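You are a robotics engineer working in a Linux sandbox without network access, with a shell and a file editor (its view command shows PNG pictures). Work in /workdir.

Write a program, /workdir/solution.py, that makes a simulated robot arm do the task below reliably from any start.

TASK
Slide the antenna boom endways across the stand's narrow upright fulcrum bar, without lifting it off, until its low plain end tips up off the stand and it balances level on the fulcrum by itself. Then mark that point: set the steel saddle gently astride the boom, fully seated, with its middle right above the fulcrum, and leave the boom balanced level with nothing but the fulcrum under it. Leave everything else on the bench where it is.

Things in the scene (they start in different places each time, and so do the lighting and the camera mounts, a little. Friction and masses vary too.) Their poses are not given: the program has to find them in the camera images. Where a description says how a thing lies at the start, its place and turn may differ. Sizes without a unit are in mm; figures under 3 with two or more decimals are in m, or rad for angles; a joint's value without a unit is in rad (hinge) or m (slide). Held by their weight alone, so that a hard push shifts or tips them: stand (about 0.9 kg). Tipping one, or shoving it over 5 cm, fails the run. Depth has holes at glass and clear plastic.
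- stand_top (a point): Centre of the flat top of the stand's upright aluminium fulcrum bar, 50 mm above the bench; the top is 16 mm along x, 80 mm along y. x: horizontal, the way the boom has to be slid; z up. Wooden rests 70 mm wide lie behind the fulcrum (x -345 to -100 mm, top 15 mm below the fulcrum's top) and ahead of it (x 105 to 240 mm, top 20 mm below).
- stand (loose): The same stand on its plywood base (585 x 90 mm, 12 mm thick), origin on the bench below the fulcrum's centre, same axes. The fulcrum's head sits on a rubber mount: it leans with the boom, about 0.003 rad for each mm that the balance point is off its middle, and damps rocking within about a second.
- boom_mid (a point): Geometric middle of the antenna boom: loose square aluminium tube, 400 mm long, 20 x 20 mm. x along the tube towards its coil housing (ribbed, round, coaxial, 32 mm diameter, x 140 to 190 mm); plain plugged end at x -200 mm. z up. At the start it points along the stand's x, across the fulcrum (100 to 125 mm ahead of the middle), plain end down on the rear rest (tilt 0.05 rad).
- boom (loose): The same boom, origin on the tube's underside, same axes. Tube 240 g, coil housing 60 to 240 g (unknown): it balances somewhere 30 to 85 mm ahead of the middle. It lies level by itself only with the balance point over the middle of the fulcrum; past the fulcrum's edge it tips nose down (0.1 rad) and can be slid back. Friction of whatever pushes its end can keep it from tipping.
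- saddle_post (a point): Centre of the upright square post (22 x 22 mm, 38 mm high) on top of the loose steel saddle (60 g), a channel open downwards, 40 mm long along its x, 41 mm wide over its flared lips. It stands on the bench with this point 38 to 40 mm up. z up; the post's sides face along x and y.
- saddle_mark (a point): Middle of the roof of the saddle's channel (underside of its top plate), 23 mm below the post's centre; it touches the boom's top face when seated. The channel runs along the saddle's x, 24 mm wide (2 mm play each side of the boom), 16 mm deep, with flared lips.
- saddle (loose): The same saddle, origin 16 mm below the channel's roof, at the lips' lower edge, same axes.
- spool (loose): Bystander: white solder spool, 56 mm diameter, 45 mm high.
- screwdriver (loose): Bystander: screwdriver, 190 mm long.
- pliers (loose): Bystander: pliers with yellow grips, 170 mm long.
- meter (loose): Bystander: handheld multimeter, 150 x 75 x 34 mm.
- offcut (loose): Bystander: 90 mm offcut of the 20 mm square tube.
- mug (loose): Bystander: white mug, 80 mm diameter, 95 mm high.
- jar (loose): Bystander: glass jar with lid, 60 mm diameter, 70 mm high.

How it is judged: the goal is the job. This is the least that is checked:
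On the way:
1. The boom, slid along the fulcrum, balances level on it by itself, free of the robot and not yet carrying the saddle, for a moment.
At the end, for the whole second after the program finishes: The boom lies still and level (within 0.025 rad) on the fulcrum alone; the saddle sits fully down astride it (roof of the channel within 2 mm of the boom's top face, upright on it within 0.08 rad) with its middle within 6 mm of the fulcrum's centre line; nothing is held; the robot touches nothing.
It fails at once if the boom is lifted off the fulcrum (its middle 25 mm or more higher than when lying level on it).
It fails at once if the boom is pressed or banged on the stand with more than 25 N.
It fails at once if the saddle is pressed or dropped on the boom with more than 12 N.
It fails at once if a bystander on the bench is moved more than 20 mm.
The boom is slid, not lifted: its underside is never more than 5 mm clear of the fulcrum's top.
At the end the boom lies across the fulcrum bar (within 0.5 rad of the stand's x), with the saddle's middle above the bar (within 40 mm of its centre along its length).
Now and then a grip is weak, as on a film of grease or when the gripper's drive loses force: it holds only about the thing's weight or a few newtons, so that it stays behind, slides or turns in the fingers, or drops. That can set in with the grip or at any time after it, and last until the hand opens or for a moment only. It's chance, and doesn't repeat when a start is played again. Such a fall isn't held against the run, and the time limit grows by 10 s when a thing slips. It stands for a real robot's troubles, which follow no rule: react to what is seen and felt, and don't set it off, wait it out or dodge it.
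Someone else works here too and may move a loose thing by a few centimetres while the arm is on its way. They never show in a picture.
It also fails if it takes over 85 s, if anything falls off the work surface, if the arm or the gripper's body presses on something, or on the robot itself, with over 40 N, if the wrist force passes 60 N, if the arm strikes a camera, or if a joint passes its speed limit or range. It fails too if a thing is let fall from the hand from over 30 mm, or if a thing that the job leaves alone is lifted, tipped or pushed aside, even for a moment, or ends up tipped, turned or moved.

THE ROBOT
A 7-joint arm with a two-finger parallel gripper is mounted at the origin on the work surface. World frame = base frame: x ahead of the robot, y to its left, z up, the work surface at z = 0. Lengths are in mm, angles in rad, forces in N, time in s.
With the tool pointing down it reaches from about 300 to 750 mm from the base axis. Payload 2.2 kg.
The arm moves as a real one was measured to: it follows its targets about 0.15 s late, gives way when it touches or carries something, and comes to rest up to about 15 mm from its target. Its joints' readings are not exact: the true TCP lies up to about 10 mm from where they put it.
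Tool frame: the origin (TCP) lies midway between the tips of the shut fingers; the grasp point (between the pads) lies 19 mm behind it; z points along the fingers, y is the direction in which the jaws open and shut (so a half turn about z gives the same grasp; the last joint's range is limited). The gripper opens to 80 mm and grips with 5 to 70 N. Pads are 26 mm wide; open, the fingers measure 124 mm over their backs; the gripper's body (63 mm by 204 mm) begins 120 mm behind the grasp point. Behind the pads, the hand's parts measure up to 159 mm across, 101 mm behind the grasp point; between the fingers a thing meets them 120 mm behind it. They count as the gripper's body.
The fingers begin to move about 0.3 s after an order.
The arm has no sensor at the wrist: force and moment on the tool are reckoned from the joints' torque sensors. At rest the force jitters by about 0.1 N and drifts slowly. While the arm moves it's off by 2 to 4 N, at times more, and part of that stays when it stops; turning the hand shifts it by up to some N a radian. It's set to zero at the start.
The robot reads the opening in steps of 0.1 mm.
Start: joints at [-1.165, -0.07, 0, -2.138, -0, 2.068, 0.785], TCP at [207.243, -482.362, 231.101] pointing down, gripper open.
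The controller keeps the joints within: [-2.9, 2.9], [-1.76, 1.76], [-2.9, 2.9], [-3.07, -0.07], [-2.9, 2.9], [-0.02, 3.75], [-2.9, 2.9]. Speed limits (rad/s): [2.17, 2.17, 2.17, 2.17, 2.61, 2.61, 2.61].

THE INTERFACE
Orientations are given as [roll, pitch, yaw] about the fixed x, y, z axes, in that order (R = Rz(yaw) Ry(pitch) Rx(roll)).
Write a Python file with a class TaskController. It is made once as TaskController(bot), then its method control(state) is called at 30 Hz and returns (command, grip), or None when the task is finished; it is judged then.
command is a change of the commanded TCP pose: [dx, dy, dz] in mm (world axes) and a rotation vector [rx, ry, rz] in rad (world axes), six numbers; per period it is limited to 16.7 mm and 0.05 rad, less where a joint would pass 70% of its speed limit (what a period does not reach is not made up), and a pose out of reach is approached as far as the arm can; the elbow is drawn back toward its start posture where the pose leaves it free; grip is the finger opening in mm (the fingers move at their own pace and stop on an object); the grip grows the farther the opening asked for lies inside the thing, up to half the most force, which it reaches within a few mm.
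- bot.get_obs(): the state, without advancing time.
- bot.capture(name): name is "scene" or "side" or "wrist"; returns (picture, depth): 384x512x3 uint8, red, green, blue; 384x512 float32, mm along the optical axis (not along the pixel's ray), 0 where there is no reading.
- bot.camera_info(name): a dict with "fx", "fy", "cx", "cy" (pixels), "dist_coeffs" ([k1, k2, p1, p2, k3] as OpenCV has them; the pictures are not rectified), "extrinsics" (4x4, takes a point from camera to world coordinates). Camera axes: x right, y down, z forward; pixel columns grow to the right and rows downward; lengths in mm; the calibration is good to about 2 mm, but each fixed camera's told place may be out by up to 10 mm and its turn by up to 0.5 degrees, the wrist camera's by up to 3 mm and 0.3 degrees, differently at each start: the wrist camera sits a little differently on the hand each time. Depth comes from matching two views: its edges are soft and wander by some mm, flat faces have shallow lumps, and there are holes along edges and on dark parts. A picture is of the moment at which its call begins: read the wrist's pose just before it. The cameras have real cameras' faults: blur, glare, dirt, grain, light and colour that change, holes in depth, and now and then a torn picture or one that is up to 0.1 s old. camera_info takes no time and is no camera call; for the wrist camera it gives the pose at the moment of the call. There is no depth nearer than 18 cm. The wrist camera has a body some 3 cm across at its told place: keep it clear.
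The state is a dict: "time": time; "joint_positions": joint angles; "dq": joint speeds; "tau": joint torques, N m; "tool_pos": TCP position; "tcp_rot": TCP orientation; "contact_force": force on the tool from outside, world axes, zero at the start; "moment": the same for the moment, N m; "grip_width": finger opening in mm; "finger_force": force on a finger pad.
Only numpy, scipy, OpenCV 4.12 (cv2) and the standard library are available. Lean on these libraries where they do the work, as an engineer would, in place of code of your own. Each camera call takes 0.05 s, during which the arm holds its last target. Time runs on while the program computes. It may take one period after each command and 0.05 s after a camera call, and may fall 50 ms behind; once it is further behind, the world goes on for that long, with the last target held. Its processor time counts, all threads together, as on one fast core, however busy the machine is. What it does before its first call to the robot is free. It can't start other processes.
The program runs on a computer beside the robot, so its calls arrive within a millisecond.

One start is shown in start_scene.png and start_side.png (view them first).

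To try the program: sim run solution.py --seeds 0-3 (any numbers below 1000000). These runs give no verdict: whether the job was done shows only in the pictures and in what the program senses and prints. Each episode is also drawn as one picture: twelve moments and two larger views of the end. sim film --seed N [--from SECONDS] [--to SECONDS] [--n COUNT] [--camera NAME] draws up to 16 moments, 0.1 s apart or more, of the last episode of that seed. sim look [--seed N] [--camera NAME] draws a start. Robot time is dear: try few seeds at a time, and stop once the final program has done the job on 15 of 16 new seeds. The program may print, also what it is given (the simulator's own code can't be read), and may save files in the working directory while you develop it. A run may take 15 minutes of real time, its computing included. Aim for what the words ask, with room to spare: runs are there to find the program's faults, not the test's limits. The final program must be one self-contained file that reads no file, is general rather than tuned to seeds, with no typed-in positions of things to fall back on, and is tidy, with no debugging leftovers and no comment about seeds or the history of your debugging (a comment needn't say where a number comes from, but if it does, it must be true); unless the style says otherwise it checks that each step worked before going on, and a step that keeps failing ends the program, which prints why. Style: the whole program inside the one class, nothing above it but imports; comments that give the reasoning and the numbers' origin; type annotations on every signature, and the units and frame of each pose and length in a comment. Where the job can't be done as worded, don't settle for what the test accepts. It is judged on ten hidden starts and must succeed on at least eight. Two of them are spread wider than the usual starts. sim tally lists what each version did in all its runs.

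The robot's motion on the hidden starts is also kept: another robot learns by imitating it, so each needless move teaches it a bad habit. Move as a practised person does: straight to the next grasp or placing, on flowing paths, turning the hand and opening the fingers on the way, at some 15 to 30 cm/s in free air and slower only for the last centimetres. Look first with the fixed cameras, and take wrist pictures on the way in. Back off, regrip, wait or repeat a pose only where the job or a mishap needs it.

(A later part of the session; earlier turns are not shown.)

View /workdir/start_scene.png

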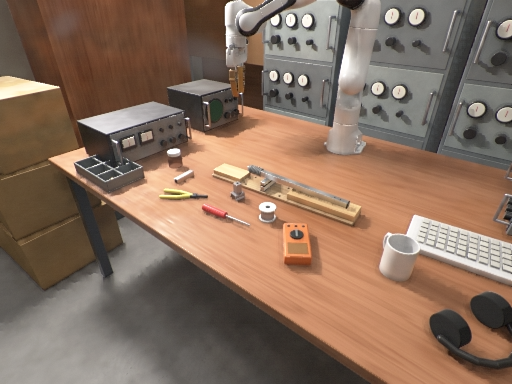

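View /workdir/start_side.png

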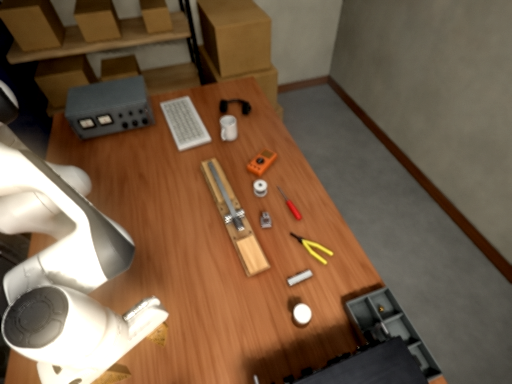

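```bash
cd /workdir; cp solution.py v1.py; cat > solution.py <<'E'
from collections import deque
from collections.abc import Callable, Generator, Sequence
from types import SimpleNamespace
from typing import Any

import cv2
import numpy as np
from scipy.interpolate import BPoly
from scipy.optimize import least_squares
from scipy.spatial.transform import Rotation
from scipy.stats import theilslopes


class TaskController:
    """Balances the boom on the fulcrum and sets the saddle on the balance point.

    Friction of the fingers keeps the boom from tipping, so it is pinched near its plain end, slid a step and let
    go, until that end rises by itself. Its lean then tells how far off centre it still is. The saddle is taken by
    its post, jaws across the channel, and lowered over the fulcrum. Only depth is used, as light and colour change.

    Units are mm, rad, N and s throughout. Frames:
      world  the base frame as the joints' readings give it.
      bench  world, tilted about the TCP and shifted in z so that the wrist camera sees the bench level at z = 0.
             Things and hand are both known in it, so the readings' errors cancel as the hand closes in.
      stand, boom, saddle, tool  as in the task, but the boom's origin is where it crosses the fulcrum's centre line.
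    A hand pose is [x, y, z, yaw] of the TCP, pointing down. A flat pose is [x, y, yaw] of a thing.
    Each step of the job is a generator that yields once per control period.
    """

    # Level top faces, from the task's sizes: (height above the bench, centre x, half length, half width), mm, in the
    # thing's frame. Stand: rear rest, fulcrum, front rest. Saddle: post, top plate (its width as measured in depth).
    STAND_FACES = ((35.0, -222.5, 122.5, 35.0), (50.0, 0.0, 8.0, 40.0), (30.0, 172.5, 67.5, 35.0))
    POST_TOP, PLATE_TOP = 59.0, 21.0
    SADDLE_FACES = ((POST_TOP, 0.0, 11.0, 11.0), (PLATE_TOP, 0.0, 20.0, 15.5))
    PLATE = 4.0  # mm, thickness of the saddle's plate: 23 from roof to post centre, less half the post's 38
    BOOM_TOP = 70.0  # mm, bench z of the level boom's top face: fulcrum 50 + tube 20
    SEATED = BOOM_TOP + PLATE - PLATE_TOP  # mm that the saddle stands higher on the boom than on the bench

    LEAN = 0.003  # rad of tilt per mm that the balance point is off centre (given)
    LEVEL = 0.008  # rad, tilt at which sliding stops: a third of what counts as level
    TIPPED = 0.042  # rad, between the most that the fulcrum leans (0.024) and lying on a rest (0.05 or more)
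    HOLD = 60.0  # mm along the boom from its plain end to the pinch, which puts the wrist camera over that end
    HANG = 7.0  # mm, tool z of the saddle's plate when grasped: the pads cover most of the post
    EMPTY = 16.0  # mm of opening below which the post (20 when squeezed) is no longer between the fingers
    FIRM = 15.0  # N on a pad below which the grip on the post, normally 35, is weak

    # Height map for the fixed cameras; it covers the arm's reach ahead of its base.
    CELL = 5.0  # mm
    MAP_SIZE = 260  # cells a side
    MAP_ORIGIN = np.array([-100.0, -650.0])  # mm, world x and y

    CRUISE = 265.0  # mm/s
    ACCEL = 600.0  # mm/s^2
    TURN_RATE = 1.1  # rad/s, what is left of 0.05 rad a period while pictures are taken
    LAG = 0.18  # s from order to motion: the given 0.15 and one period
    # How far friction holds the TCP off its target, fitted to recorded moves. Rows: mm outward from the base, mm up.
    # Columns: sliding direction (-1..1) of shoulder, elbow and wrist; outward and upward speed in mm/s.
    DRAG = np.array([[-1.8, 0.3, -3.4, 0.042, -0.023], [1.3, 0.5, -0.6, -0.013, 0.024]])

    def __init__(self, bot: Any) -> None:
        cv2.setNumThreads(1)  # the time of all threads counts, so more of them gain nothing
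        self.bot = bot
        self.state = bot.get_obs()
        self.dt = 1 / 30  # s since the last command

        # The last three sightings of each quantity; their median outvotes a torn or stale picture.
        self.seen: dict[str, deque] = {name: deque(maxlen=3) for name in (
            "bench",  # rotation vector from world to bench axes (rad), and world z of the bench under the TCP (mm)
            "stand", "boom", "saddle",  # flat poses, bench frame
            "tilt",  # rad, positive with the boom's plain end down
            "tail",  # mm along the boom from the fulcrum back to the plain end
            "held",  # mm, tool x of the held saddle's middle and tool z of its plate's top
        )}
        self.rays: dict[str, np.ndarray] = {}  # each camera's pixel rays, camera frame, z = 1
        self.plumb = Rotation.identity()  # from world to bench axes
        self.floor = 0.0  # mm, world z of the bench
        self.jaw_offset = 0.0  # mm, tool y at which the wrist camera, as told, sees the middle of the jaws
        self.last_picture = 0.0  # s
        self.saddle_seen_at = -np.inf  # s
        self.saddle_hint: np.ndarray | None = None  # mm, bench x and y near which to look for the saddle
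        self.raised = 0.0  # mm, 0 while the saddle stands on the bench, SEATED while it is on the boom
        self.home: np.ndarray | None = None  # hand pose, bench frame, at which the saddle was taken off the bench

        self.grip = 80.0  # mm of opening asked for
        self.aim = self._hand()  # hand pose wanted now, bench frame
        self.trail = deque([np.r_[self.state["time"], self.aim]], maxlen=10)  # the latest aims, each after its time
        self.error = np.zeros(4)  # hand pose due by now less the one reached, bench frame
        self.trim = np.zeros(6)  # integrated error: mm and rotation vector, world axes
        self.rub = np.zeros(3)  # sliding direction of shoulder, elbow and wrist
        self.sent_pos = self.state["tool_pos"].copy()  # mm, world: sum of the moves ordered
        self.sent_rot = Rotation.from_euler("xyz", self.state["tcp_rot"])  # world: sum of the turns ordered
        self.job = self._job()

    def control(self, state: dict[str, Any]) -> tuple[np.ndarray, float] | None:
        """Advances the job by a period; returns the pose change (mm and rad, world axes) and the opening (mm)."""
        self.dt = float(np.clip(state["time"] - self.state["time"], 1 / 30, 0.1))
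        self.state = state
        try:
            next(self.job)
        except StopIteration:
            return None
        except RuntimeError as reason:
            print(f"Giving up: {reason}.")
            return None
        return self._servo(), self.grip

    # ---------------------------------------------------------------- the job

    def _job(self) -> Generator[None, None, None]:
        """Looks, balances, marks. After a mishap it looks at how things lie and carries on from there."""
        self._survey()
        yield
        for _ in range(4):
            if abs(self._known("tilt")) > 1.5 * self.LEVEL and not self.raised:
                yield from self._balance()
            if (yield from self._pick()) and (yield from self._place()) and (yield from self._inspect()):
                return
            yield from self._recover()
        raise RuntimeError("four tries did not leave the saddle seated on a level boom")

    def _balance(self) -> Generator[None, None, None]:
        """Slides the boom until it lies level by itself. Ends with the open fingers astride it."""
        def hold() -> np.ndarray:
            """Hand pose, bench frame, with the fingertips 12 mm down the boom's sides: 10 mm above the rest."""
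            boom, behind = self._known("boom"), self._known("tail") - self.HOLD
            xy = self._to_world(boom, [-behind, 0.0])
            return np.r_[xy, self.BOOM_TOP - self._known("tilt") * behind - 12.0, self._hand_yaw(boom[2], xy)]

        def look(view: SimpleNamespace) -> None:
            """Also notes the saddle in passing, so that the hand can later turn for it from the outset."""
            self._see_boom(view)
            if len(self.seen["saddle"]) < 3:
                self._see_saddle(view)

        self.grip = 44.0
        for _ in range(3):
            if (yield from self._travel(hold, look, clear=110.0, drop=30.0, gate=20.0, slack=6.0,
                                        unsure=lambda: len(self.seen["tail"]) < 3)):
                break
        else:
            raise RuntimeError("the fingers could not be put astride the boom")

        # Bounds on the tail's length at balance, mm: 200 + 165 m / (240 + m) for a housing of m = 60 to 240 g,
        # plus the 1 mm or so by which soft depth edges lengthen the tail.
        shortest, longest = 234.0, 283.5
        for _ in range(12):
            boom, tail, tilt = self._known("boom"), self._known("tail"), self._known("tilt")
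            if abs(tilt) < self.LEVEL:
                return
            # A boom lying on a rest has its balance point 7 mm or more off the 16 mm fulcrum's middle. Aiming 4 mm
            # inside the bound gives steps of 11 mm, which cannot carry that point over the fulcrum's other edge.
            if tilt > self.TIPPED:
                longest = min(longest, tail - 7.0)
                shift = max(tail - max(longest - 4.0, (shortest + longest) / 2), 8.0)
            elif tilt < -self.TIPPED:
                shortest = max(shortest, tail + 7.0)
                shift = min(tail - min(shortest + 4.0, (shortest + longest) / 2), -8.0)
            else:
                # The rubber gives in proportion to the mass (g), which follows from the balance point; LEAN is
                # taken to hold for the mean mass of 390 g.
                mass = 240.0 / (1.0 - np.clip(tail - 200.0, 30.0, 85.0) / 165.0)
                shift = np.clip(tilt / (self.LEAN * mass / 390.0), -7.5, 7.5)

            # The hand moves with the boom, so it needs a new hold only after a slip or a tip nose down.
            along, across = self._to_local(np.r_[self.aim[:2], boom[2]], hold()[:2])  # mm, boom axes
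            if abs(along) > 12.0 or abs(across) > 6.0 or abs(hold()[2] - self.aim[2]) > 20.0:
                yield from self._glide(hold())
            # Asking 1 mm less than the tube's width pinches with some 6 N: enough to slide it, but a pivot too
            # loose to lever it off the fulcrum or press it on the stand.
            if (yield from self._close(19.0)):
                yield from self._glide(self.aim + shift * np.array([np.cos(boom[2]), np.sin(boom[2]), tilt, 0.0]))
            yield from self._open(40.0)
            yield from self._watch_boom(self._see_boom)
        raise RuntimeError("the boom would not balance")

    def _watch_boom(self, look: Callable[[SimpleNamespace], None]) -> Generator[None, None, None]:
        """Takes pictures until three agree on the free boom's tilt."""
        start, tilts = self.state["time"], self.seen["tilt"]
        tilts.clear()
        while self.state["time"] - start < 8.0:
            self._glance(look)
            if len(tilts) == 3:
                # Rocking on an edge of the fulcrum is hardly damped, but already shows which way to slide.
                on_edge = self.state["time"] - start > 1.5 and 0.018 < abs(np.median(tilts)) < self.TIPPED
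                if np.ptp(tilts) < 0.003 or on_edge:
                    return
            yield
        raise RuntimeError("the boom is not seen lying still")

    def _pick(self) -> Generator[None, None, bool]:
        """Grasps the saddle's post with the jaws across the channel. True if it is held firmly."""
        height = self.raised + self.PLATE_TOP + self.HANG  # mm, bench z of the TCP

        def post() -> np.ndarray:
            """Hand pose for the grasp, bench frame, by the shorter of the two turns."""
            if not self.seen["saddle"]:
                return np.r_[self.saddle_hint, height, self.aim[3]]
            saddle = self._known("saddle")
            return np.r_[saddle[:2], height, self._within_wrist(self._wrap(saddle[2], self.aim[3], np.pi), saddle[:2])]

        def unsure() -> bool:
            """Someone may move the saddle, so only two fresh sightings that agree within 4 mm are trusted."""
            sightings = self.seen["saddle"]
            return (len(sightings) < 2 or self.state["time"] - self.saddle_seen_at > 0.45
                    or np.linalg.norm((sightings[-1] - sightings[-2]) * [1.0, 1.0, 20.0]) > 4.0)

        def look(view: SimpleNamespace) -> None:
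            """The fingers stay wide, out of the camera's way, until they are over the post."""
            self._see_saddle(view)
            if not unsure() and np.linalg.norm((post() - self.aim)[:2]) < 8.0:
                self.grip = 46.0

        self.grip = 80.0
        # The post's top is 31 mm above the grasp, so the gate is 11 mm above the post.
        if not (yield from self._travel(post, look, clear=height + 55.0, drop=55.0, gate=42.0, slack=6.0,
                                        unsure=unsure)):
            print("The fingers did not get astride the saddle's post.")
            return False
        self.seen["held"].extend([np.array([0.0, self.HANG])] * 3)
        if (yield from self._close(12.0)) and self.state["finger_force"] > self.FIRM:
            return True
        print("No firm grip on the saddle.")
        return False

    def _place(self) -> Generator[None, None, bool]:
        """Carries the saddle to the fulcrum, seats it and lets go. Failing that, it is put back on the bench."""
        origin = self.aim.copy()  # hand pose of the grasp, bench frame
        if not self.raised:
            self.home = origin

        def seat() -> np.ndarray:
            """Hand pose, bench frame, that seats the saddle, as it now sits in the fingers, above the fulcrum."""
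            boom, (ahead, hang) = self._known("boom"), self._known("held")
            yaw = self._hand_yaw(boom[2], boom[:2])
            return np.r_[self._to_world(np.r_[boom[:2], yaw], [-ahead, 0.0]), self.BOOM_TOP + self.PLATE + hang, yaw]

        def look(view: SimpleNamespace) -> None:
            self._see_boom(view)
            self._see_held(view)

        def spoilt() -> bool:
            """A grip that fails at lift-off is taken again; later on, the boom is the nearest place to set down."""
            slips = self.state["finger_force"] < self.FIRM or self.seen["held"][-1][1] > self.HANG + 6.0
            lifting = not self.raised and np.linalg.norm((self.aim - origin)[:2]) < 30.0
            boom_upset = min(np.abs(self.seen["tilt"])) > 2.0 * self.LEVEL and self._hand()[2] > 110.0
            return self._empty() or (slips and lifting) or boom_upset

        # The free flight ends 20 mm above the seat, with the 16 mm deep channel just clear of the boom.
        arrived = yield from self._travel(lambda: seat() + [0.0, 0.0, 20.0, 0.0], look, clear=origin[2] + 45.0,
                                          drop=22.0, gate=2.0, slack=4.0, abort=spoilt)
        if arrived and (yield from self._seat(seat, look)):
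            yield from self._open(48.0)
            return True
        if self._empty():
            print("The saddle slipped out of the fingers.")
        else:
            print("The saddle cannot be seated as things are; putting it back.")
            yield from self._put_back()
        return False

    def _seat(self, seat: Callable[[], np.ndarray],
              look: Callable[[SimpleNamespace], None]) -> Generator[None, None, bool]:
        """Lowers the saddle by feel to the hand pose seat() (bench frame). True once it is fully down."""
        across = np.array([-np.sin(self.aim[3]), np.cos(self.aim[3]), 0.0, 0.0])  # bench axes
        nudge = 0.0  # mm across the boom, learnt by touch
        for _ in range(4):
            free, start = self.state["contact_force"].copy(), self.state["time"]
            while True:
                goal = seat() + nudge * across
                gap, aside = self._hand()[2] - goal[2], (self._hand() - goal) @ across  # mm above and beside the seat
                push = self.state["contact_force"] - free
                if self._empty() or self.state["time"] - start > 6.0:
                    return False
                if gap < 1.0 or push[2] > 3.5:  # the lagging arm goes the last millimetre by itself
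                    break
                # The flared lips catch rather than guide, so the channel's throat is kept above the boom until the
                # hand is well within the 2 mm of play.
                lowest = goal[2] + (14.0 if gap > 12.0 and abs(aside) > 1.3 else -3.0)
                speed = np.clip(3.0 * (self.aim[2] - goal[2]), 6.0, 18.0)  # mm/s
                height = max(self.aim[2] - speed * self.dt, min(lowest, self.aim[2]))
                self.aim = self.aim + 5.0 * self.dt * (goal - self.aim)
                self.aim[2] = height
                yield
                if gap > 15.0:  # nothing touches yet: follow the force's drift and keep looking
                    free += 0.1 * push
                    self._glance(look)
            if gap < 2.5:
                return True
            print("A lip of the saddle caught on the boom.")
            if abs(aside) < 1.3:  # the hand was where it should be, so believe the flare's sideways push instead
                nudge += 2.0 * np.sign(push @ across[:3])
            yield from self._glide(seat() + nudge * across + [0.0, 0.0, max(gap + 4.0, 20.0), 0.0])
        return False

    def _inspect(self) -> Generator[None, None, bool]:
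        """Withdraws the hand and checks the result, with tighter limits than the task's."""
        marks = []  # mm: stand x of the saddle's middle, and its height above the seat

        def look(view: SimpleNamespace) -> None:
            self._see_boom(view)
            stand = self.seen["stand"][-1]
            saddle = self._locate_saddle(view, stand[:2], self.SEATED)
            if saddle is not None:
                top = self._points(view, self._face(view, self.SEATED + self.POST_TOP) > 0)
                top = top[np.linalg.norm(top[:, :2] - saddle[:2], axis=1) < 11.0]
                marks.append([self._to_local(stand, saddle[:2])[0], np.median(top[:, 2]) - self.SEATED - self.POST_TOP])

        yield from self._glide(self.aim + [0.0, 0.0, 60.0, 0.0])
        yield from self._watch_boom(look)
        if not marks:
            print("The saddle is not seen on the boom.")
            return False
        (offset, gap), tilt = np.median(marks, axis=0), self._known("tilt")
        print(f"Boom tilt {tilt:.4f} rad; saddle {offset:.1f} mm off the fulcrum's middle, {gap:.1f} mm off its seat.")
        return abs(tilt) < 0.02 and abs(offset) < 4.0 and abs(gap) < 1.5

    def _put_back(self) -> Generator[None, None, None]:
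        """Stands the held saddle where it was taken off the bench."""
        def spot() -> np.ndarray:
            """Hand pose, bench frame, allowing for how far the saddle has slid in the fingers."""
            return np.r_[self.home[:2], self.PLATE_TOP + self.seen["held"][-1][1] + 0.5, self.home[3]]

        away = np.linalg.norm((self.aim - self.home)[:2]) > 40.0
        yield from self._travel(spot, self._see_held, clear=125.0 if away else 0.0, drop=45.0 if away else 0.0,
                                gate=10.0, slack=8.0, abort=self._empty)

    def _recover(self) -> Generator[None, None, None]:
        """Lets go, rises clear of the saddle and finds it anew, on the bench or astride the boom."""
        def look(view: SimpleNamespace) -> None:
            self._see_boom(view)
            self.raised = 0.0 if self._locate_saddle(view, self.saddle_hint, self.SEATED) is None else self.SEATED
            self._see_saddle(view)

        yield from self._open(70.0)
        over_stand = abs(self._to_local(self._known("stand"), self.aim[:2])[1]) < 70.0
        height = self.POST_TOP + 26.0 + (self.SEATED if over_stand else 0.0)  # mm, bench z
        if self.aim[2] < height - 5.0:
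            yield from self._glide(np.r_[self.aim[:2], height, self.aim[3]])
        self.seen["saddle"].clear()
        self.saddle_hint, start = self.aim[:2].copy(), self.state["time"]
        while len(self.seen["saddle"]) < 2 and self.state["time"] - start < 1.0:
            self._glance(look)
            yield
        if not self.seen["saddle"]:
            self._survey()

    # ---------------------------------------------------------------- motion

    def _travel(self, goal: Callable[[], np.ndarray], look: Callable[[SimpleNamespace], None], clear: float,
                drop: float, gate: float, slack: float, unsure: Callable[[], bool] = lambda: False,
                abort: Callable[[], bool] = lambda: False) -> Generator[None, None, bool]:
        """One flowing move to the hand pose goal() (bench frame), which look() refines on the way. True on arrival.

        The path rises to bench z = clear, arcs over and comes straight down for its last `drop` mm. The hand goes on
        past `gate` mm above the goal only if it is within `slack` mm of it sideways and not unsure() of it.
        """
        up = np.array([0.0, 0.0, 1.0])
        start, planned = self.aim.copy(), goal()
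        rise = max(clear - start[2], 0.0)
        a, b = start[:3] + rise * up, planned[:3] + drop * up  # mm, bench: ends of the arc
        bow = min(0.25 * np.linalg.norm((b - a)[:2]), 170.0) * up
        arc = BPoly(np.array([a, a + bow if rise else (a + b + bow) / 2, b + bow, b])[:, None], [0, 1])
        path = np.vstack([start[:3], arc(np.linspace(0, 1, 100)), planned[:3]])
        marks = np.r_[0.0, np.cumsum(np.linalg.norm(np.diff(path, axis=0), axis=1))]  # mm along the path
        target, yaw = planned[:3].copy(), start[3]
        done = speed = spin = 0.0  # mm, mm/s, rad/s
        deadline, free = self.state["time"] + 7.0, self.state["contact_force"][2]
        while done < marks[-1]:
            left = marks[-1] - done
            if left < 500.0:  # each picture holds the arm's target for a moment, so few are taken at speed
                self._glance(look, 0.16 if left < 120.0 else 0.3)
            wanted = goal()
            target += np.clip(5.0 * (wanted[:3] - target), -100.0, 100.0) * self.dt  # bends the path without a jerk

            # The turn begins halfway up the rise and is timed to end before the gate.
            turn, to_gate = wanted[3] - yaw, max(left - gate, 0.0)
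            rate = np.clip(turn / (max(to_gate - 40.0, 0.0) / self.CRUISE + 0.15), -self.TURN_RATE, self.TURN_RATE)
            spin += np.clip((rate if done >= rise / 2 else 0.0) - spin, -5.0 * self.dt, 5.0 * self.dt)
            yaw += spin * self.dt

            # Slower through the bend after the rise, and ever slower towards the end.
            limit = min(self.CRUISE, 18.0 + 2.0 * left, 110.0 + 2.5 * max(done - rise, 0.0) if rise else np.inf)
            miss = np.linalg.norm((target - self.error[:3] - wanted[:3])[:2])
            if left > gate - 1.0:
                free, funnel = self.state["contact_force"][2], 1.0 + to_gate / 15.0
                limit = min(limit, (to_gate + 10.0) / (0.05 + abs(turn) / self.TURN_RATE))
                if unsure() or miss > slack * funnel or abs(turn) > 0.08 * funnel:
                    limit = min(limit, 3.5 * to_gate)
            elif miss > 12.0 or self.state["contact_force"][2] - free > 7.0:
                return False  # a finger would land on the thing, or has: 7 N is beyond the force's error in motion
            if abort() or self.state["time"] > deadline:
                return False

            speed = np.clip(limit, speed - 1.5 * self.ACCEL * self.dt, speed + self.ACCEL * self.dt)
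            done = min(done + speed * self.dt, marks[-1])
            point = np.array([np.interp(done, marks, axis) for axis in path.T])
            self.aim = np.r_[point + np.interp(done, marks[[1, -2]], [0.0, 1.0]) * (target - planned[:3]), yaw]
            yield
        return True

    def _glide(self, goal: np.ndarray) -> Generator[None, None, None]:
        """A short straight move with a soft start and stop to a hand pose (bench frame)."""
        start, phase = self.aim.copy(), 0.0
        duration = 0.25 + 0.075 * np.sqrt(np.linalg.norm(goal[:3] - start[:3])) + abs(goal[3] - start[3])  # s
        while phase < 1.0:
            phase = min(phase + self.dt / duration, 1.0)
            self.aim = start + (goal - start) * phase**2 * (3 - 2 * phase)
            yield

    def _close(self, opening: float) -> Generator[None, None, bool]:
        """Asks for an opening (mm). True once the fingers have stopped on something as wide as tube or post."""
        self.grip, start, widths = opening, self.state["time"], deque(maxlen=3)
        while self.state["time"] - start < 1.5:
            yield
            widths.append(self.state["grip_width"])
            if len(widths) == 3 and np.ptp(widths) < 0.4 and widths[-1] < 23.0:
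                return not self._empty()
        return False

    def _open(self, opening: float) -> Generator[None, None, None]:
        """Asks for an opening (mm) and returns as soon as the pads are clear of tube or post."""
        self.grip, start = opening, self.state["time"]
        while self.state["grip_width"] < 28.0:
            if self.state["time"] - start > 3.0:
                raise RuntimeError("the fingers do not open")
            yield

    def _empty(self) -> bool:
        """Whether the fingers have shut on nothing."""
        return self.state["grip_width"] < self.EMPTY

    def _servo(self) -> np.ndarray:
        """The pose change (mm and rad, world axes) that makes the hand really follow self.aim."""
        if self.seen["bench"]:  # ease into the newest bench frame, so that the hand does not jump
            bench, lean = self._known("bench"), self.plumb.as_rotvec()
            self.plumb = Rotation.from_rotvec(lean + 4.0 * self.dt * (bench[:3] - lean))
            self.floor += 4.0 * self.dt * (bench[3] - self.floor)

        # Lateness is no error, so the hand is compared with the aim of LAG ago.
        self.trail.append(np.r_[self.state["time"], self.aim])
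        times, *axes = np.array(self.trail).T
        due = np.array([np.interp(times[-1] - self.LAG, times, axis) for axis in axes])
        self.error = due - self._hand()
        twist = (self._pointing_down(due[3]) * Rotation.from_euler("xyz", self.state["tcp_rot"]).inv()).as_rotvec()

        # Integral action only, as the springy arm rings under a proportional term. It fades at speed, where errors
        # pass by themselves, and ignores what is within the joints' sticking, which would set it hunting.
        velocity = (self.trail[-1] - self.trail[-2])[1:] / self.dt
        pace = np.linalg.norm(velocity / [90.0, 90.0, 90.0, 0.4])
        miss = self.error[:3] * ((np.abs(self.error[:3]) > 0.8) | (pace > 0.03))
        twist -= np.clip(twist, -0.025, 0.025)
        gain = np.array([3.4, 3.4, 2.4, 1.5, 1.5, 1.5]) / (1.0 + pace**2)  # 1/s
        bound = np.repeat([18.0, 0.06], 3)
        self.trim = np.clip(self.trim + gain * np.r_[miss, twist] * self.dt, -bound, bound)

        move = self.aim[:3] + [0.0, 0.0, self.floor] + self.trim[:3] + self._drag(velocity[:3]) - self.sent_pos
        attitude = Rotation.from_rotvec(self.trim[3:]) * self._pointing_down(self.aim[3])
        turn = (attitude * self.sent_rot.inv()).as_rotvec()
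        # Stay just inside a period's limits; the rest is sent in the next one.
        move *= 16.5 / max(np.linalg.norm(move), 16.5)
        turn *= 0.049 / max(np.linalg.norm(turn), 0.049)
        self.sent_pos += move
        self.sent_rot = Rotation.from_rotvec(turn) * self.sent_rot
        return np.r_[move, turn]

    def _drag(self, velocity: np.ndarray) -> np.ndarray:
        """Lead (mm, world axes) that makes up for joint friction at the aim's velocity (mm/s, bench axes)."""
        # The arm as two links in a vertical plane. From the arm's geometry, mm: upper arm 327, forearm 393; with the
        # tool down, the wrist is 88 nearer the base than the TCP and 312 above it, and the shoulder is at z = 333.
        x, y, z = np.array(self.trail)[-2:, 1:4].T
        out, up = np.hypot(x, y) - 88.0, z + 312.0 - 333.0
        span, upper, fore = np.clip(np.hypot(out, up), 70.0, 715.0), 327.0, 393.0
        shoulder = np.arctan2(up, out) + np.arccos((upper**2 + span**2 - fore**2) / (2 * upper * span))
        elbow = np.arccos((upper**2 + fore**2 - span**2) / (2 * upper * fore))
        # Friction builds up over the first hundredths of a radian that a joint turns.
        steps = np.diff([shoulder, elbow, shoulder + elbow])[:, 0]
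        self.rub = np.clip(self.rub + steps / [0.01, 0.01, 0.025], -1.0, 1.0)
        outward = np.array([x[1], y[1], 0.0]) / np.hypot(x[1], y[1])
        radial, vertical = self.DRAG @ np.r_[self.rub, velocity @ outward, velocity[2]]
        return radial * outward + [0.0, 0.0, vertical]

    def _pointing_down(self, yaw: float) -> Rotation:
        """World orientation that points the tool squarely at the bench, at a yaw (rad, bench frame)."""
        return self.plumb.inv() * Rotation.from_euler("xyz", [np.pi, 0.0, yaw])

    def _hand(self) -> np.ndarray:
        """The hand pose reached, bench frame; the joints tell which full turn its yaw is in."""
        joints = self.state["joint_positions"]
        yaw = self._wrap(self.state["tcp_rot"][2], joints[0] + joints[2] - joints[6] + np.pi / 4, 2 * np.pi)
        return np.r_[self.state["tool_pos"] - [0.0, 0.0, self.floor], yaw]

    def _hand_yaw(self, heading: float, xy: np.ndarray) -> float:
        """Yaw at xy (mm, bench) with the jaws across a boom of that heading and the camera towards its plain end."""
        return self._within_wrist(self._wrap(heading + np.pi, self._easy_yaw(xy), 2 * np.pi), xy)

    def _within_wrist(self, yaw: float, xy: np.ndarray) -> float:
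        """The yaw, or the same grasp half a turn back if at xy (mm, bench) the last joint would near its 2.9 rad."""
        return yaw if abs(yaw - self._easy_yaw(xy)) < 2.55 else self._wrap(yaw, self._easy_yaw(xy), np.pi)

    @staticmethod
    def _easy_yaw(xy: np.ndarray) -> float:
        """Yaw of the hand at xy (mm, bench) with the last joint at zero; the quarter pi is from the start pose."""
        return np.arctan2(xy[1], xy[0]) + np.pi / 4

    # ---------------------------------------------------------------- fixed cameras

    def _survey(self) -> None:
        """Finds the saddle, and the stand if it is not known yet, to a centimetre or two."""
        for _ in range(3):
            clouds = [self._fixed_cloud(name) for name in ("scene", "side")]
            stand = self._known("stand") if self.seen["stand"] else self._find_stand(np.vstack(clouds))
            self.saddle_hint = self._find_saddle(clouds, stand)
            if self.saddle_hint is not None:
                break
        else:
            raise RuntimeError("the saddle is not seen standing upright within reach")
        if not self.seen["stand"]:
            # Until the wrist camera sees the boom, it is taken to lie on the stand as the task describes.
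            for name, value in (("stand", stand), ("boom", stand), ("tilt", 0.05), ("tail", 312.5)):
                self.seen[name].append(value)
            self._calibrate_jaws()

    def _fixed_cloud(self, name: str) -> np.ndarray:
        """A fixed camera's points on and low over the bench: mm, world x and y, z above the bench."""
        eye, rays, depth = self._capture(name)
        points = (eye + rays * depth[..., None]).reshape(-1, 3)
        cells = (points[:, :2] - self.MAP_ORIGIN) / self.CELL
        points = points[((cells > 0) & (cells < self.MAP_SIZE - 1)).all(axis=1) & (np.abs(points[:, 2] - 50.0) < 90.0)]
        plane = self._bench_plane(points[::10])
        if plane is None:
            return points[:0]
        points[:, 2] -= points[:, :2] @ plane[:2] + plane[2]
        return points

    def _height_map(self, points: np.ndarray) -> tuple[np.ndarray, tuple[np.ndarray, np.ndarray]]:
        """The highest z (mm above the bench) in each cell, and the cell that each point (mm, world) falls in."""
        columns, rows = np.round((points[:, :2] - self.MAP_ORIGIN) / self.CELL).astype(int).T
        heights = np.zeros((self.MAP_SIZE, self.MAP_SIZE), np.float32)
        np.maximum.at(heights, (rows, columns), points[:, 2])
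        return heights, (rows, columns)

    def _find_stand(self, points: np.ndarray) -> np.ndarray:
        """Flat pose (world) at which the relief of base, rests, fulcrum and boom best matches the points (mm)."""
        heights = cv2.morphologyEx(self._height_map(points)[0], cv2.MORPH_CLOSE, np.ones((3, 3)))
        x, y = np.meshgrid(np.arange(-360.0, 256.0, self.CELL), np.arange(-65.0, 66.0, self.CELL))  # mm, stand
        model = np.zeros(x.shape, np.float32)
        base, boom = (12.0, -52.5, 292.5, 45.0), (65.0, -112.5, 200.0, 12.0)  # laid out like STAND_FACES
        for top, centre, half_x, half_y in (base, *self.STAND_FACES, boom):
            model[(np.abs(x - centre) <= half_x) & (np.abs(y) <= half_y)] = top
        origin = -np.array([x[0, 0], y[0, 0]]) / self.CELL  # the model's cell under the fulcrum
        matches = []
        for yaw in np.linspace(-np.pi, np.pi, 105, endpoint=False):
            warp = cv2.getRotationMatrix2D((self.MAP_SIZE / 2, self.MAP_SIZE / 2), np.degrees(yaw), 1.0)
            costs = cv2.matchTemplate(cv2.warpAffine(heights, warp, heights.shape), model, cv2.TM_SQDIFF)
            cost, _, corner, _ = cv2.minMaxLoc(costs)
            cell = cv2.invertAffineTransform(warp) @ np.r_[corner + origin, 1.0]
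            matches.append((cost, *(self.MAP_ORIGIN + cell * self.CELL), yaw))
        return np.array(min(matches)[1:])

    def _find_saddle(self, clouds: list[np.ndarray], stand: np.ndarray) -> np.ndarray | None:
        """World x and y (mm) of the thing most like the post, in reach and off the stand (a flat pose, world)."""
        posts = []
        for points in clouds:
            x, y = self._to_local(stand, points[:, :2]).T
            points = points[(points[:, 2] > 38.0) & ((np.abs(x + 52.5) > 300.0) | (np.abs(y) > 55.0))]
            heights, cells = self._height_map(points)
            labels = cv2.connectedComponents(cv2.dilate(np.uint8(heights > 0), np.ones((3, 3))))[1][cells]
            for label in np.flatnonzero(np.bincount(labels) >= 12):
                blob = points[labels == label]
                centre = np.median(blob[:, :2], axis=0)
                radius = np.median(np.linalg.norm(blob[:, :2] - centre, axis=1))
                # The post shows some 57 mm high and 10 mm in radius; spool and jar are 45 and 70 high, and wider.
                misfit = np.hypot(np.percentile(blob[:, 2], 75) - 57.0, radius - 10.0) / 8.0
                if misfit < 1.0 and 250.0 < np.linalg.norm(centre) < 850.0:
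                    posts.append([*centre, (1.0 - misfit) * min(len(blob), 40)])
        if not posts:
            return None
        posts = np.array(posts)
        votes = (np.linalg.norm(posts[:, None, :2] - posts[:, :2], axis=2) < 40.0) * posts[:, 2]  # cameras that agree
        return np.average(posts[:, :2], axis=0, weights=votes[votes.sum(axis=1).argmax()])

    # ---------------------------------------------------------------- wrist camera

    def _calibrate_jaws(self) -> None:
        """Measures the camera's error along tool y from the pads, which lie evenly about the TCP.

        The jaws centre the saddle on that axis, so the error would use up the channel's play. Along the other axes
        it cancels, as the same camera sees both the held saddle and the boom.
        """
        for _ in range(3):
            view = self._wrist_view()
            if view is None:
                continue
            x, y, z = self._near_tool(view).T
            pads = (z < 6.0) & (x > -10.0) & (x < 7.0) & (np.abs(np.abs(y) - self.state["grip_width"] / 2) < 7.0)
            left, right = y[pads & (y > 0)], y[pads & (y < 0)]
            if min(len(left), len(right)) >= 10:
                self.jaw_offset = (np.median(left) + np.median(right)) / 2
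                return
        print("The wrist camera does not see both pads; its told place is used.")

    def _glance(self, look: Callable[[SimpleNamespace], None], interval: float = 0.16) -> None:
        """Hands look() a wrist picture if the last one is `interval` s old."""
        if self.state["time"] - self.last_picture >= interval:
            self.last_picture = self.state["time"]
            view = self._wrist_view()
            if view is not None:
                look(view)
            self.state = self.bot.get_obs()
            self.dt = min(self.dt + self.state["time"] - self.last_picture, 0.1)

    def _wrist_view(self) -> SimpleNamespace | None:
        """A depth picture in the bench frame (mm): eye, each pixel's ray, depth and z, the TCP and the tool's axes."""
        state = self.bot.get_obs()
        eye, rays, depth = self._capture("wrist")
        tcp, tool = state["tool_pos"], Rotation.from_euler("xyz", state["tcp_rot"])
        eye = eye - tool.apply([0.0, self.jaw_offset, 0.0])
        plane = self._bench_plane((eye + rays[::8, ::8] * depth[::8, ::8, None]).reshape(-1, 3))
        if plane is None:
            return None
        lean, floor = np.array([-plane[1], plane[0], 0.0]), tcp[:2] @ plane[:2] + plane[2]
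        self.seen["bench"].append(np.r_[lean, floor])
        plumb = Rotation.from_rotvec(lean)
        eye, tcp = tcp + plumb.apply(eye - tcp) - [0.0, 0.0, floor], tcp - [0.0, 0.0, floor]
        rays = cv2.transform(rays, plumb.as_matrix())
        return SimpleNamespace(eye=eye, rays=rays, depth=depth, z=np.float32(eye[2]) + rays[..., 2] * depth,
                               tcp=tcp, tool=(plumb * tool).as_matrix())

    def _near_tool(self, view: SimpleNamespace) -> np.ndarray:
        """The points up to some 40 mm beyond the fingertips, mm in the tool frame."""
        return (self._points(view, view.depth < 240.0) - view.tcp) @ view.tool

    def _see_boom(self, view: SimpleNamespace) -> None:
        """Notes the stand's pose and the boom's pose, tilt and tail, as far as the picture shows them."""
        stand = self._fit(view, self.STAND_FACES, self._known("stand"), shifts=np.arange(-54.0, 55.0, 6.0),
                          turns=np.arange(-4, 5) * 0.04, enough=150)
        if stand is None:
            return
        self.seen["stand"].append(stand)

        # The top face's middle in each 10 mm slice behind the fulcrum, where the tube is bare. Fingers and held
        # saddle are cut out, and so are slices that do not show the tube's full width.
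        points = self._points(view, (view.z > 51.0) & (view.z < 105.0))
        tool = (points - view.tcp) @ view.tool
        points = points[(np.abs(tool[:, 0]) > 28.0) | (tool[:, 2] > 40.0)]
        (x, y), z = self._to_local(stand, points[:, :2]).T, points[:, 2]  # mm, stand frame
        slices = np.where((x > -340.0) & (x < -30.0) & (np.abs(y) < 48.0), -x // 10, 0).astype(int)
        spine = []
        for index in 1 + np.flatnonzero(np.bincount(slices)[1:] >= 30):
            part = np.flatnonzero(slices == index)
            part = part[np.abs(z[part] - np.sort(z[part])[-len(part) // 4]) < 3.0]  # not the tube's sides
            if len(part) >= 25:
                right, left = np.percentile(y[part], [5, 95])
                if 13.5 < left - right < 21.0:
                    spine.append([x[part].mean(), (left + right) / 2, np.median(z[part])])
        if len(spine) < 5:
            return
        x, y, z = np.array(spine).T
        skew, side = theilslopes(y, x, method="joint")[:2]
        tilt = np.median(((z - self.BOOM_TOP) / x)[len(x) // 2:])  # about the fulcrum, from the longer levers
        boom = np.r_[self._to_world(stand, [0.0, side]), stand[2] + np.arctan(skew)]
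        self.seen["boom"].append(boom)
        self.seen["tilt"].append(tilt)

        # The plain end may be too near for depth, so it is found as the place where rays start to pass the tube.
        top = self.BOOM_TOP - tilt * self._known("tail")
        x, y = self._to_local(boom, self._on_plane(view, (view.z < top - 6.0) & (view.z > 6.0), top)).T
        beyond = np.sort(-x[(np.abs(y) < 4.0) & (x < -150.0)])
        if len(beyond) >= 25:
            self.seen["tail"].append(beyond[4])  # the first few may be stray pixels

    def _see_saddle(self, view: SimpleNamespace) -> None:
        """Notes the standing saddle's pose, with its yaw kept in the same half turn as before."""
        before = self._known("saddle") if self.seen["saddle"] else np.r_[self.saddle_hint, 0.0]
        saddle = self._locate_saddle(view, before[:2], self.raised)
        if saddle is not None:
            self.seen["saddle"].append(np.r_[saddle[:2], self._wrap(saddle[2], before[2], np.pi)])
            self.saddle_seen_at = self.state["time"]

    def _locate_saddle(self, view: SimpleNamespace, near: np.ndarray, raised: float) -> np.ndarray | None:
        """Flat pose (bench) of an upright saddle around `near` (mm, bench), `raised` mm higher than on the bench."""
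        faces = [(top + raised, *shape) for top, *shape in self.SADDLE_FACES]
        top = self.POST_TOP + raised
        for contour in cv2.findContours(self._face(view, top), cv2.RETR_EXTERNAL, cv2.CHAIN_APPROX_NONE)[0]:
            rim = np.float32(self._on_plane(view, (contour[:, 0, 1], contour[:, 0, 0]), top))
            centre, sides, _ = cv2.minAreaRect(rim)
            if min(sides) > 16.0 and max(sides) < 29.0 and np.linalg.norm(centre - near) < 130.0:
                # The square post gives the place; the oblong plate tells which way the channel runs.
                return self._fit(view, faces, np.r_[centre, 0.0], shifts=np.arange(-2.0, 3.0),
                                 turns=np.arange(-16, 16) * np.pi / 32, enough=70)
        return None

    def _see_held(self, view: SimpleNamespace) -> None:
        """Notes how the saddle sits in the fingers, from the end of its plate that juts out towards the camera."""
        x, y, z = self._near_tool(view).T
        ledge = (x > 11.0) & (x < 26.0) & (np.abs(y) < 9.0)
        counts, levels = np.histogram(z[ledge], np.arange(-2.0, 38.0))
        crowded = np.flatnonzero(np.convolve(counts, np.ones(3), "same") > 90)  # the post's side has fewer pixels
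        if len(crowded):
            hang = np.median(z[ledge & (np.abs(z - levels[crowded[0]] - 1.5) < 2.5)])
            ahead = self._known("held")[0]
            if view.tcp[2] - hang > self.BOOM_TOP + 15.0:  # any lower, the plate's edge blurs into the boom
                ahead = np.sort(x[ledge & (np.abs(z - hang) < 4.0)])[-10] - 19.4  # half its length, less a pixel
            self.seen["held"].append(np.array([ahead, hang]))

    def _fit(self, view: SimpleNamespace, faces: Sequence[Sequence[float]], guess: np.ndarray,
             shifts: np.ndarray, turns: np.ndarray, enough: int) -> np.ndarray | None:
        """Flat pose (bench) that lays a thing's top faces on the outlines seen at their heights.

        A grid of shifts (mm) and turns (rad) about the guess (flat pose, bench) finds a thing that was moved; least
        squares then refines it. None unless `enough` outline pixels, and most of all there are, fit.
        """
        edges = []  # rows, mm: bench x and y of an outline pixel; centre x, half length and half width of its face
        for top, centre, half_x, half_y in faces:
            # Only a border with something lower is the face's own; anything higher merely hides it.
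            face, lower = self._face(view, top), np.uint8(view.z <= top - 4.0)
            rim = (face & cv2.dilate(lower, None)) | (lower & cv2.dilate(face, None))
            xy = self._on_plane(view, rim > 0, top - 4.0)
            margin = np.abs(self._to_local(guess, xy) - [centre, 0.0]) - [half_x, half_y]
            xy = xy[(margin < shifts[-1] + 12.0).all(axis=1)]
            edges.append(np.c_[xy, np.tile([centre, half_x, half_y], (len(xy), 1))])
        edges = np.vstack(edges)
        if len(edges) < enough:
            return None

        def gaps(pose: np.ndarray, rows: np.ndarray, dx: Any = 0.0, dy: Any = 0.0) -> np.ndarray:
            """How far (mm) each row lies outside its face at the flat pose, shifted by dx, dy (mm, its own axes)."""
            x, y = self._to_local(pose, rows[:, :2]).T
            return np.maximum(np.abs(x - dx - rows[:, 2]) - rows[:, 3], np.abs(y - dy) - rows[:, 4])

        few, cap = edges[::len(edges) // 150 + 1], max(shifts[1] - shifts[0], 3.0)
        dx, dy = shifts[:, None, None], shifts[None, :, None]
        costs = np.array([np.abs(gaps(guess + [0.0, 0.0, turn], few, dx, dy)).clip(max=cap).mean(axis=2)
                          for turn in turns])
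        # Slight pulls towards the guess settle any direction that the visible outlines leave open.
        k, i, j = np.unravel_index((costs + 0.002 * np.hypot(dx, dy)[..., 0]).argmin(), costs.shape)
        rough = guess + [0.0, 0.0, turns[k]]
        rough[:2] = self._to_world(rough, [shifts[i], shifts[j]])
        pose = rough + least_squares(lambda step: np.r_[gaps(rough + step, edges), 0.2 * step[:2]], np.zeros(3),
                                     loss="cauchy", f_scale=1.5, x_scale=[1.0, 1.0, 0.01], ftol=1e-4, max_nfev=15).x
        fitting = np.abs(gaps(pose, edges)) < 2.5
        return pose if fitting.sum() >= enough and fitting.mean() > 0.55 else None

    # ---------------------------------------------------------------- helpers

    def _capture(self, name: str) -> tuple[np.ndarray, np.ndarray, np.ndarray]:
        """A camera's place (mm, world), its pixels' rays (world axes, per mm of depth) and depths (mm or NaN)."""
        info = self.bot.camera_info(name)
        depth = self.bot.capture(name)[1]
        if name not in self.rays:
            pixels = np.float32(np.dstack(np.indices(depth.shape)[::-1])).reshape(-1, 1, 2)
            matrix = np.array([[info["fx"], 0.0, info["cx"]], [0.0, info["fy"], info["cy"]], [0.0, 0.0, 1.0]])
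            flat = cv2.undistortPoints(pixels, matrix, np.asarray(info["dist_coeffs"]))
            self.rays[name] = cv2.convertPointsToHomogeneous(flat).reshape(*depth.shape, 3)
        pose = np.asarray(info["extrinsics"])
        return pose[:3, 3], cv2.transform(self.rays[name], pose[:3, :3]), np.where(depth > 0, depth, np.float32("nan"))

    def _known(self, name: str) -> Any:
        """The median of a quantity's three sightings, or the newest while there are fewer (see self.seen)."""
        sightings = self.seen[name]
        return np.median(sightings, axis=0) if len(sightings) == 3 else sightings[-1]

    @staticmethod
    def _bench_plane(points: np.ndarray) -> np.ndarray | None:
        """[a, b, c] of the bench's plane z = a x + b y + c among points (mm, world), shedding what stands on it."""
        points = points[np.abs(points[:, 2]) < 35.0]
        if len(points) < 200:
            return None
        terms, plane = np.c_[points[:, :2], np.ones(len(points))], np.array([0.0, 0.0, np.median(points[:, 2])])
        for band in (10.0, 6.0, 4.0, 3.0):
            flat = np.abs(points[:, 2] - terms @ plane) < band
            plane = np.linalg.lstsq(terms[flat], points[flat, 2], rcond=None)[0]
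        return plane

    @staticmethod
    def _face(view: SimpleNamespace, top: float) -> np.ndarray:
        """Mask of the faces at bench z = top (mm), without the thin lines that soft edges leave at every height."""
        return cv2.morphologyEx(np.uint8(np.abs(view.z - top) < 4.0), cv2.MORPH_OPEN, np.ones((3, 3)))

    @staticmethod
    def _points(view: SimpleNamespace, pixels: np.ndarray) -> np.ndarray:
        """The masked pixels as points, mm in the bench frame."""
        return view.eye + view.rays[pixels] * view.depth[pixels][:, None]

    @staticmethod
    def _on_plane(view: SimpleNamespace, pixels: Any, height: float) -> np.ndarray:
        """Bench x and y (mm) at which the pixels' rays cross bench z = height (mm)."""
        rays = view.rays[pixels]
        return view.eye[:2] + rays[:, :2] / rays[:, 2:] * (height - view.eye[2])

    @staticmethod
    def _to_world(pose: np.ndarray, xy: Sequence[float]) -> np.ndarray:
        """Takes xy (mm) from a flat pose's own frame to the frame that the pose is given in."""
        cos, sin = np.cos(pose[2]), np.sin(pose[2])
        return np.asarray(xy) @ [[cos, sin], [-sin, cos]] + pose[:2]

    @staticmethod
    def _to_local(pose: np.ndarray, xy: np.ndarray) -> np.ndarray:
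        """Takes xy (mm) from the frame that a flat pose is given in to the pose's own."""
        cos, sin = np.cos(pose[2]), np.sin(pose[2])
        return (xy - pose[:2]) @ [[cos, -sin], [sin, cos]]

    @staticmethod
    def _wrap(angle: float, near: float, period: float) -> float:
        """The angle, less the whole periods that bring it closest to `near` (all rad)."""
        return angle - period * round((angle - near) / period)
E
cat > hook.txt <<'E'

Dev=TaskController
MODES={'394_810':'weakfly','111_943':'drop','229_859':'nose','177_528':'lip','347_698':'off','426_767':'weaklift','320_661':'boomslip','202_854':'dropboom'}
class TaskController(Dev):
    fired=0;placing=False;weak=None
    def mode(s):return MODES.get('%d_%d'%tuple(np.abs(s.bot.shots[0][2]['extrinsics'][:2,3]*10)%1000))
    def control(s,st):
        r=super().control(st)
        if r is None:return r
        m=s.mode();h=s._hand()
        if s.placing and not s.fired:
            d=np.linalg.norm((h-s.home)[:2])
            if m=='weakfly' and d>50:s.weak=21.85
            if m=='drop' and h[2]>55:s.weak=23;s.t0=st['time']
            if m=='weaklift':s.weak=21.8
            if m=='dropboom' and np.linalg.norm(h[:2]-s._known('boom')[:2])<8 and h[2]<108:s.weak=23;s.t0=st['time']
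            if s.weak:s.fired=1;print('inject',m,st['time'])
        if m=='boomslip' and not s.fired and st['grip_width']<21:s.weak=21;s.fired=1;print('inject',m)
        if s.weak and (r[1]>30 or s.weak==23 and st['time']-s.t0>.25):s.weak=None
        return r[0],s.weak or r[1]
    def _glide(s,g):
        if s.mode()=='nose' and not s.fired:
            s.fired=1;d=g-s.aim;g=g+d/np.linalg.norm(d)*30;print('inject nose')
        yield from super()._glide(g)
    def _see_held(s,v):
        super()._see_held(v)
        if s.mode()=='off' and s.fired==1:s.seen['held'][-1][0]=7.
    def _place(s):
        s.placing=True
        if s.mode()=='lip' and not s.fired:s.fired=1;s.jaw_offset+=3.8;print('inject lip')
        if s.mode()=='off':s.fired+=1;print('off',s.fired)
        return (yield from super()._place())
E
rm data/r*; bash go.sh 10-17 0 hook.txt | grep -v -e '_watch.*held' | cut -c1-200; python3 sm.py
```

```text
seed 10: ran (20.16 s, 0.12 s of it while the program computed)
  peaks (forces smoothed over 0.04 s; joint_speed as a share of its limit): {'wrist_N': 6.05, 'joint_speed': 0.61}
  printed:
    6.29 _watch_boom  hand [481.2  43.   47.3   1.4] err [-0.9 -0.  -0.1] w 39.9 ff 0.0 Fz -0.4 tilt 0.0534 tail 281.5
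    8.31 _watch_boom  hand [480.5  31.6  47.9   1.4] err [-0.2 -0.5 -0.1] w 39.9 ff 0.0 Fz 1.1 tilt 0.0559 tail 270.7
    10.69 _watch_boom  hand [479.   20.3  48.7   1.4] err [-0.2 -0.9  0.1] w 39.9 ff 0.0 Fz -1.0 tilt 0.0061 tail 261.2
    inject dropboom 15.975
    A lip of the saddle caught on the boom.
    Boom tilt 0.0106 rad; saddle -0.3 mm off the fulcrum's middle, 0.0 mm off its seat.
    id 202_854
seed 11: ran (25.45 s, 0.2 s of it while the program computed)
  peaks (forces smoothed over 0.04 s; joint_speed as a share of its limit): {'wrist_N': 2.75, 'joint_speed': 0.5}
  printed:
    7.37 _watch_boom  hand [492.9 250.2  48.7   1.4] err [-1.1 -0.2  1. ] w 39.9 ff 0.0 Fz 0.9 tilt -0.0104 tail 281.3
    9.47 _watch_boom  hand [495.6 253.7  47.4   1.4] err [ 1.1  0.5 -0.3] w 39.9 ff 0.0 Fz 0.8 tilt 0.0026 tail 284.3
    inject drop 14.1333
    14.83 _travel False hand [ 602.  -112.4  142.7    2.1] err [ 32.7 -24.6  -6.9] w 15.4 ff 0.0 Fz 1.1 tilt 0.0026 tail 284.3 held [0.  7.7]
    The saddle slipped out of the fingers.
    15.82 _recover  hand [569.8 -87.6 149.7   1.9] err [0.5 0.2 0. ] w 69.6 ff 0.0 Fz 1.2 tilt 0.0026 tail 284.3 held [0.  7.7]
    Boom tilt 0.0036 rad; saddle 0.1 mm off the fulcrum's middle, 0.1 mm off its seat.
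    id 111_943
seed 12: ran (20.01 s, 0.12 s of it while the program computed)
  peaks (forces smoothed over 0.04 s; joint_speed as a share of its limit): {'wrist_N': 3.7, 'joint_speed': 0.35}
  printed:
    inject nose
    7.24 _watch_boom  hand [444.6 102.9  49.4   1.4] err [-0.7 -0.1  0.5] w 39.9 ff 0.0 Fz 1.1 tilt -0.1068 tail 252.1
    10.44 _watch_boom  hand [447.5 115.9  79.8   1.5] err [0.9 0.7 0.1] w 39.9 ff 0.0 Fz 1.1 tilt 0.008 tail 262.8
    Boom tilt 0.0093 rad; saddle 0.8 mm off the fulcrum's middle, 0.1 mm off its seat.
    id 229_859
seed 13: ran (19.56 s, 0.19 s of it while the program computed)
  peaks (forces smoothed over 0.04 s; joint_speed as a share of its limit): {'wrist_N': 2.83, 'joint_speed': 0.35}; upsets: ['saddle was moved 32 mm at 2.7 s']
  printed:
    7.60 _watch_boom  hand [477.4 207.4  48.6   1.5] err [-0.6 -0.6  0.8] w 39.9 ff 0.0 Fz 1.0 tilt -0.0168 tail 282.9
    9.73 _watch_boom  hand [479.5 213.   47.8   1.5] err [ 1.   0.6 -0.1] w 39.9 ff 0.0 Fz 0.3 tilt 0.0031 tail 286.9
    inject weakfly 13.8333
    Boom tilt 0.0035 rad; saddle 0.6 mm off the fulcrum's middle, 0.2 mm off its seat.
    id 394_810
seed 14: ran (29.6 s, 0.18 s of it while the program computed)
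  peaks (forces smoothed over 0.04 s; joint_speed as a share of its limit): {'wrist_N': 3.12, 'joint_speed': 0.38}
  printed:
    6.46 _watch_boom  hand [430.5 130.   47.3   1.7] err [-1.2 -0.7 -0.1] w 39.9 ff 0.0 Fz -0.5 tilt 0.0527 tail 281.5
    8.47 _watch_boom  hand [434.5 119.9  47.7   1.7] err [ 1.1  0.  -0.2] w 39.9 ff 0.0 Fz -1.0 tilt 0.0548 tail 270.5
    10.49 _watch_boom  hand [435.1 108.4  48.7   1.7] err [ 0.1 -0.5  0.2] w 39.9 ff 0.0 Fz -0.3 tilt 0.0572 tail 258.8
    12.88 _watch_boom  hand [436.4  98.   49.3   1.7] err [-0.2 -0.1  0.1] w 39.9 ff 0.0 Fz -1.1 tilt 0.0027 tail 249.6
    off 1
    Boom tilt -0.0000 rad; saddle 7.0 mm off the fulcrum's middle, 0.1 mm off its seat.
    21.96 _recover  hand [465.5 -97.  141.5   1.7] err [0.7 0.1 0.3] w 54.2 ff 0.0 Fz -0.1 tilt -0.0002 tail 249.6 held [7.  7.6]
    off 2
    Boom tilt 0.0030 rad; saddle 0.8 mm off the fulcrum's middle, 0.2 mm off its seat.
    id 347_698
seed 15: ran (26.28 s, 0.18 s of it while the program computed)
  peaks (forces smoothed over 0.04 s; joint_speed as a share of its limit): {'wrist_N': 4.82, 'joint_speed': 0.37}
  printed:
    7.12 _watch_boom  hand [513.6 289.8  48.5   1.4] err [-0.7 -1.   1. ] w 39.9 ff 0.0 Fz 1.5 tilt 0.0532 tail 280.0
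    9.14 _watch_boom  hand [510.2 278.8  47.5   1.4] err [-2.  -1.2 -0.6] w 39.9 ff 0.0 Fz 1.4 tilt 0.0548 tail 270.7
    11.16 _watch_boom  hand [508.2 268.2  48.3   1.4] err [-1.8 -1.  -0.3] w 39.9 ff 0.0 Fz 0.9 tilt 0.0564 tail 261.3
    13.54 _watch_boom  hand [506.9 257.8  49.5   1.4] err [-1.1 -0.6  0.2] w 39.9 ff 0.0 Fz 1.1 tilt -0.0023 tail 253.4
    inject lip
    A lip of the saddle caught on the boom.
    Boom tilt -0.0023 rad; saddle 0.2 mm off the fulcrum's middle, 0.1 mm off its seat.
    id 177_528
seed 16: ran (25.17 s, 0.12 s of it while the program computed)
  peaks (forces smoothed over 0.04 s; joint_speed as a share of its limit): {'wrist_N': 2.62, 'joint_speed': 0.55}; upsets: ['saddle was moved 20 mm at 10.9 s']
  printed:
    7.68 _watch_boom  hand [447.9 268.3  48.2   1.5] err [-0.5 -0.5  0.7] w 39.9 ff 0.0 Fz -0.2 tilt 0.0303 tail 283.0
    10.03 _watch_boom  hand [447.9 261.5  47.5   1.5] err [-0.   0.1 -0.3] w 39.9 ff 0.0 Fz 0.9 tilt -0.0025 tail 276.3
    inject weaklift 13.9667
    14.37 _travel False hand [567.1 -13.9  43.5   2.6] err [  4.3   0.8 -21.5] w 21.3 ff 10.2 Fz -2.4 tilt -0.0025 tail 276.3 held [0.  7.3]
    The saddle cannot be seated as things are; putting it back.
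    16.70 _recover  hand [560.1 -13.9  84.7   2.6] err [-2.7  0.8 -0.3] w 70.1 ff 0.0 Fz -0.3 tilt -0.0025 tail 276.3 held [0.  7.3]
    Boom tilt -0.0022 rad; saddle 1.2 mm off the fulcrum's middle, 0.5 mm off its seat.
    id 426_767
seed 17: ran (25.88 s, 0.12 s of it while the program computed)
  peaks (forces smoothed over 0.04 s; joint_speed as a share of its limit): {'wrist_N': 3.25, 'joint_speed': 0.49}
  printed:
    inject boomslip
    6.68 _watch_boom  hand [511.6 156.1  48.6   1.5] err [-0.8 -0.5  0.9] w 39.9 ff 0.0 Fz 0.9 tilt 0.0456 tail 321.2
    9.67 _watch_boom  hand [510.7 152.9  48.5   1.5] err [-1.1 -1.   0.5] w 39.9 ff 0.0 Fz -0.1 tilt 0.0525 tail 279.5
    11.68 _watch_boom  hand [510.9 141.8  48.5   1.5] err [-0.2 -1.  -0.1] w 39.9 ff 0.0 Fz 0.1 tilt 0.0548 tail 269.5
    14.07 _watch_boom  hand [509.4 131.2  49.3   1.5] err [-0.6 -0.7  0.1] w 39.9 ff 0.0 Fz 0.5 tilt -0.0049 tail 259.6
    Boom tilt -0.0046 rad; saddle 0.7 mm off the fulcrum's middle, 0.2 mm off its seat.
    id 320_661
seed 10 drawn, picture: /workdir/pics/film_44_10.png
seed 11 drawn, picture: /workdir/pics/film_44_11.png
seed 12 drawn, picture: /workdir/pics/film_44_12.png
seed 13 drawn, picture: /workdir/pics/film_44_13.png
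seed 14 drawn, picture: /workdir/pics/film_44_14.png
seed 15 drawn, picture: /workdir/pics/film_44_15.png
seed 16 drawn, picture: /workdir/pics/film_44_16.png
seed 17 drawn, picture: /workdir/pics/film_44_17.png
8 run
394_810 seat s 1.72 lat@16,12,8,2 [1.2 0.8 0.2 0. ] yaw 0.003 dF 1.0 q7 -0.69
Traceback (most recent call last):
  File "/workdir/sm.py", line 10, in <module>
    print(f[6:-4],'seat s %.2f'%(t1-t0),'lat@16,12,8,2',np.array([lat[np.argmax(z<k)] for k in (16,12,8,2)]).round(1),'yaw',E[m,3][-20].round(3),'dF %.1f'%(F.max()-F[:8].mean()),'q7',g('joint_positions')[:,6].min().round(2))
                                                                                                                            ~~~~~~^^^^^
IndexError: index -20 is out of bounds for axis 0 with size 15
```

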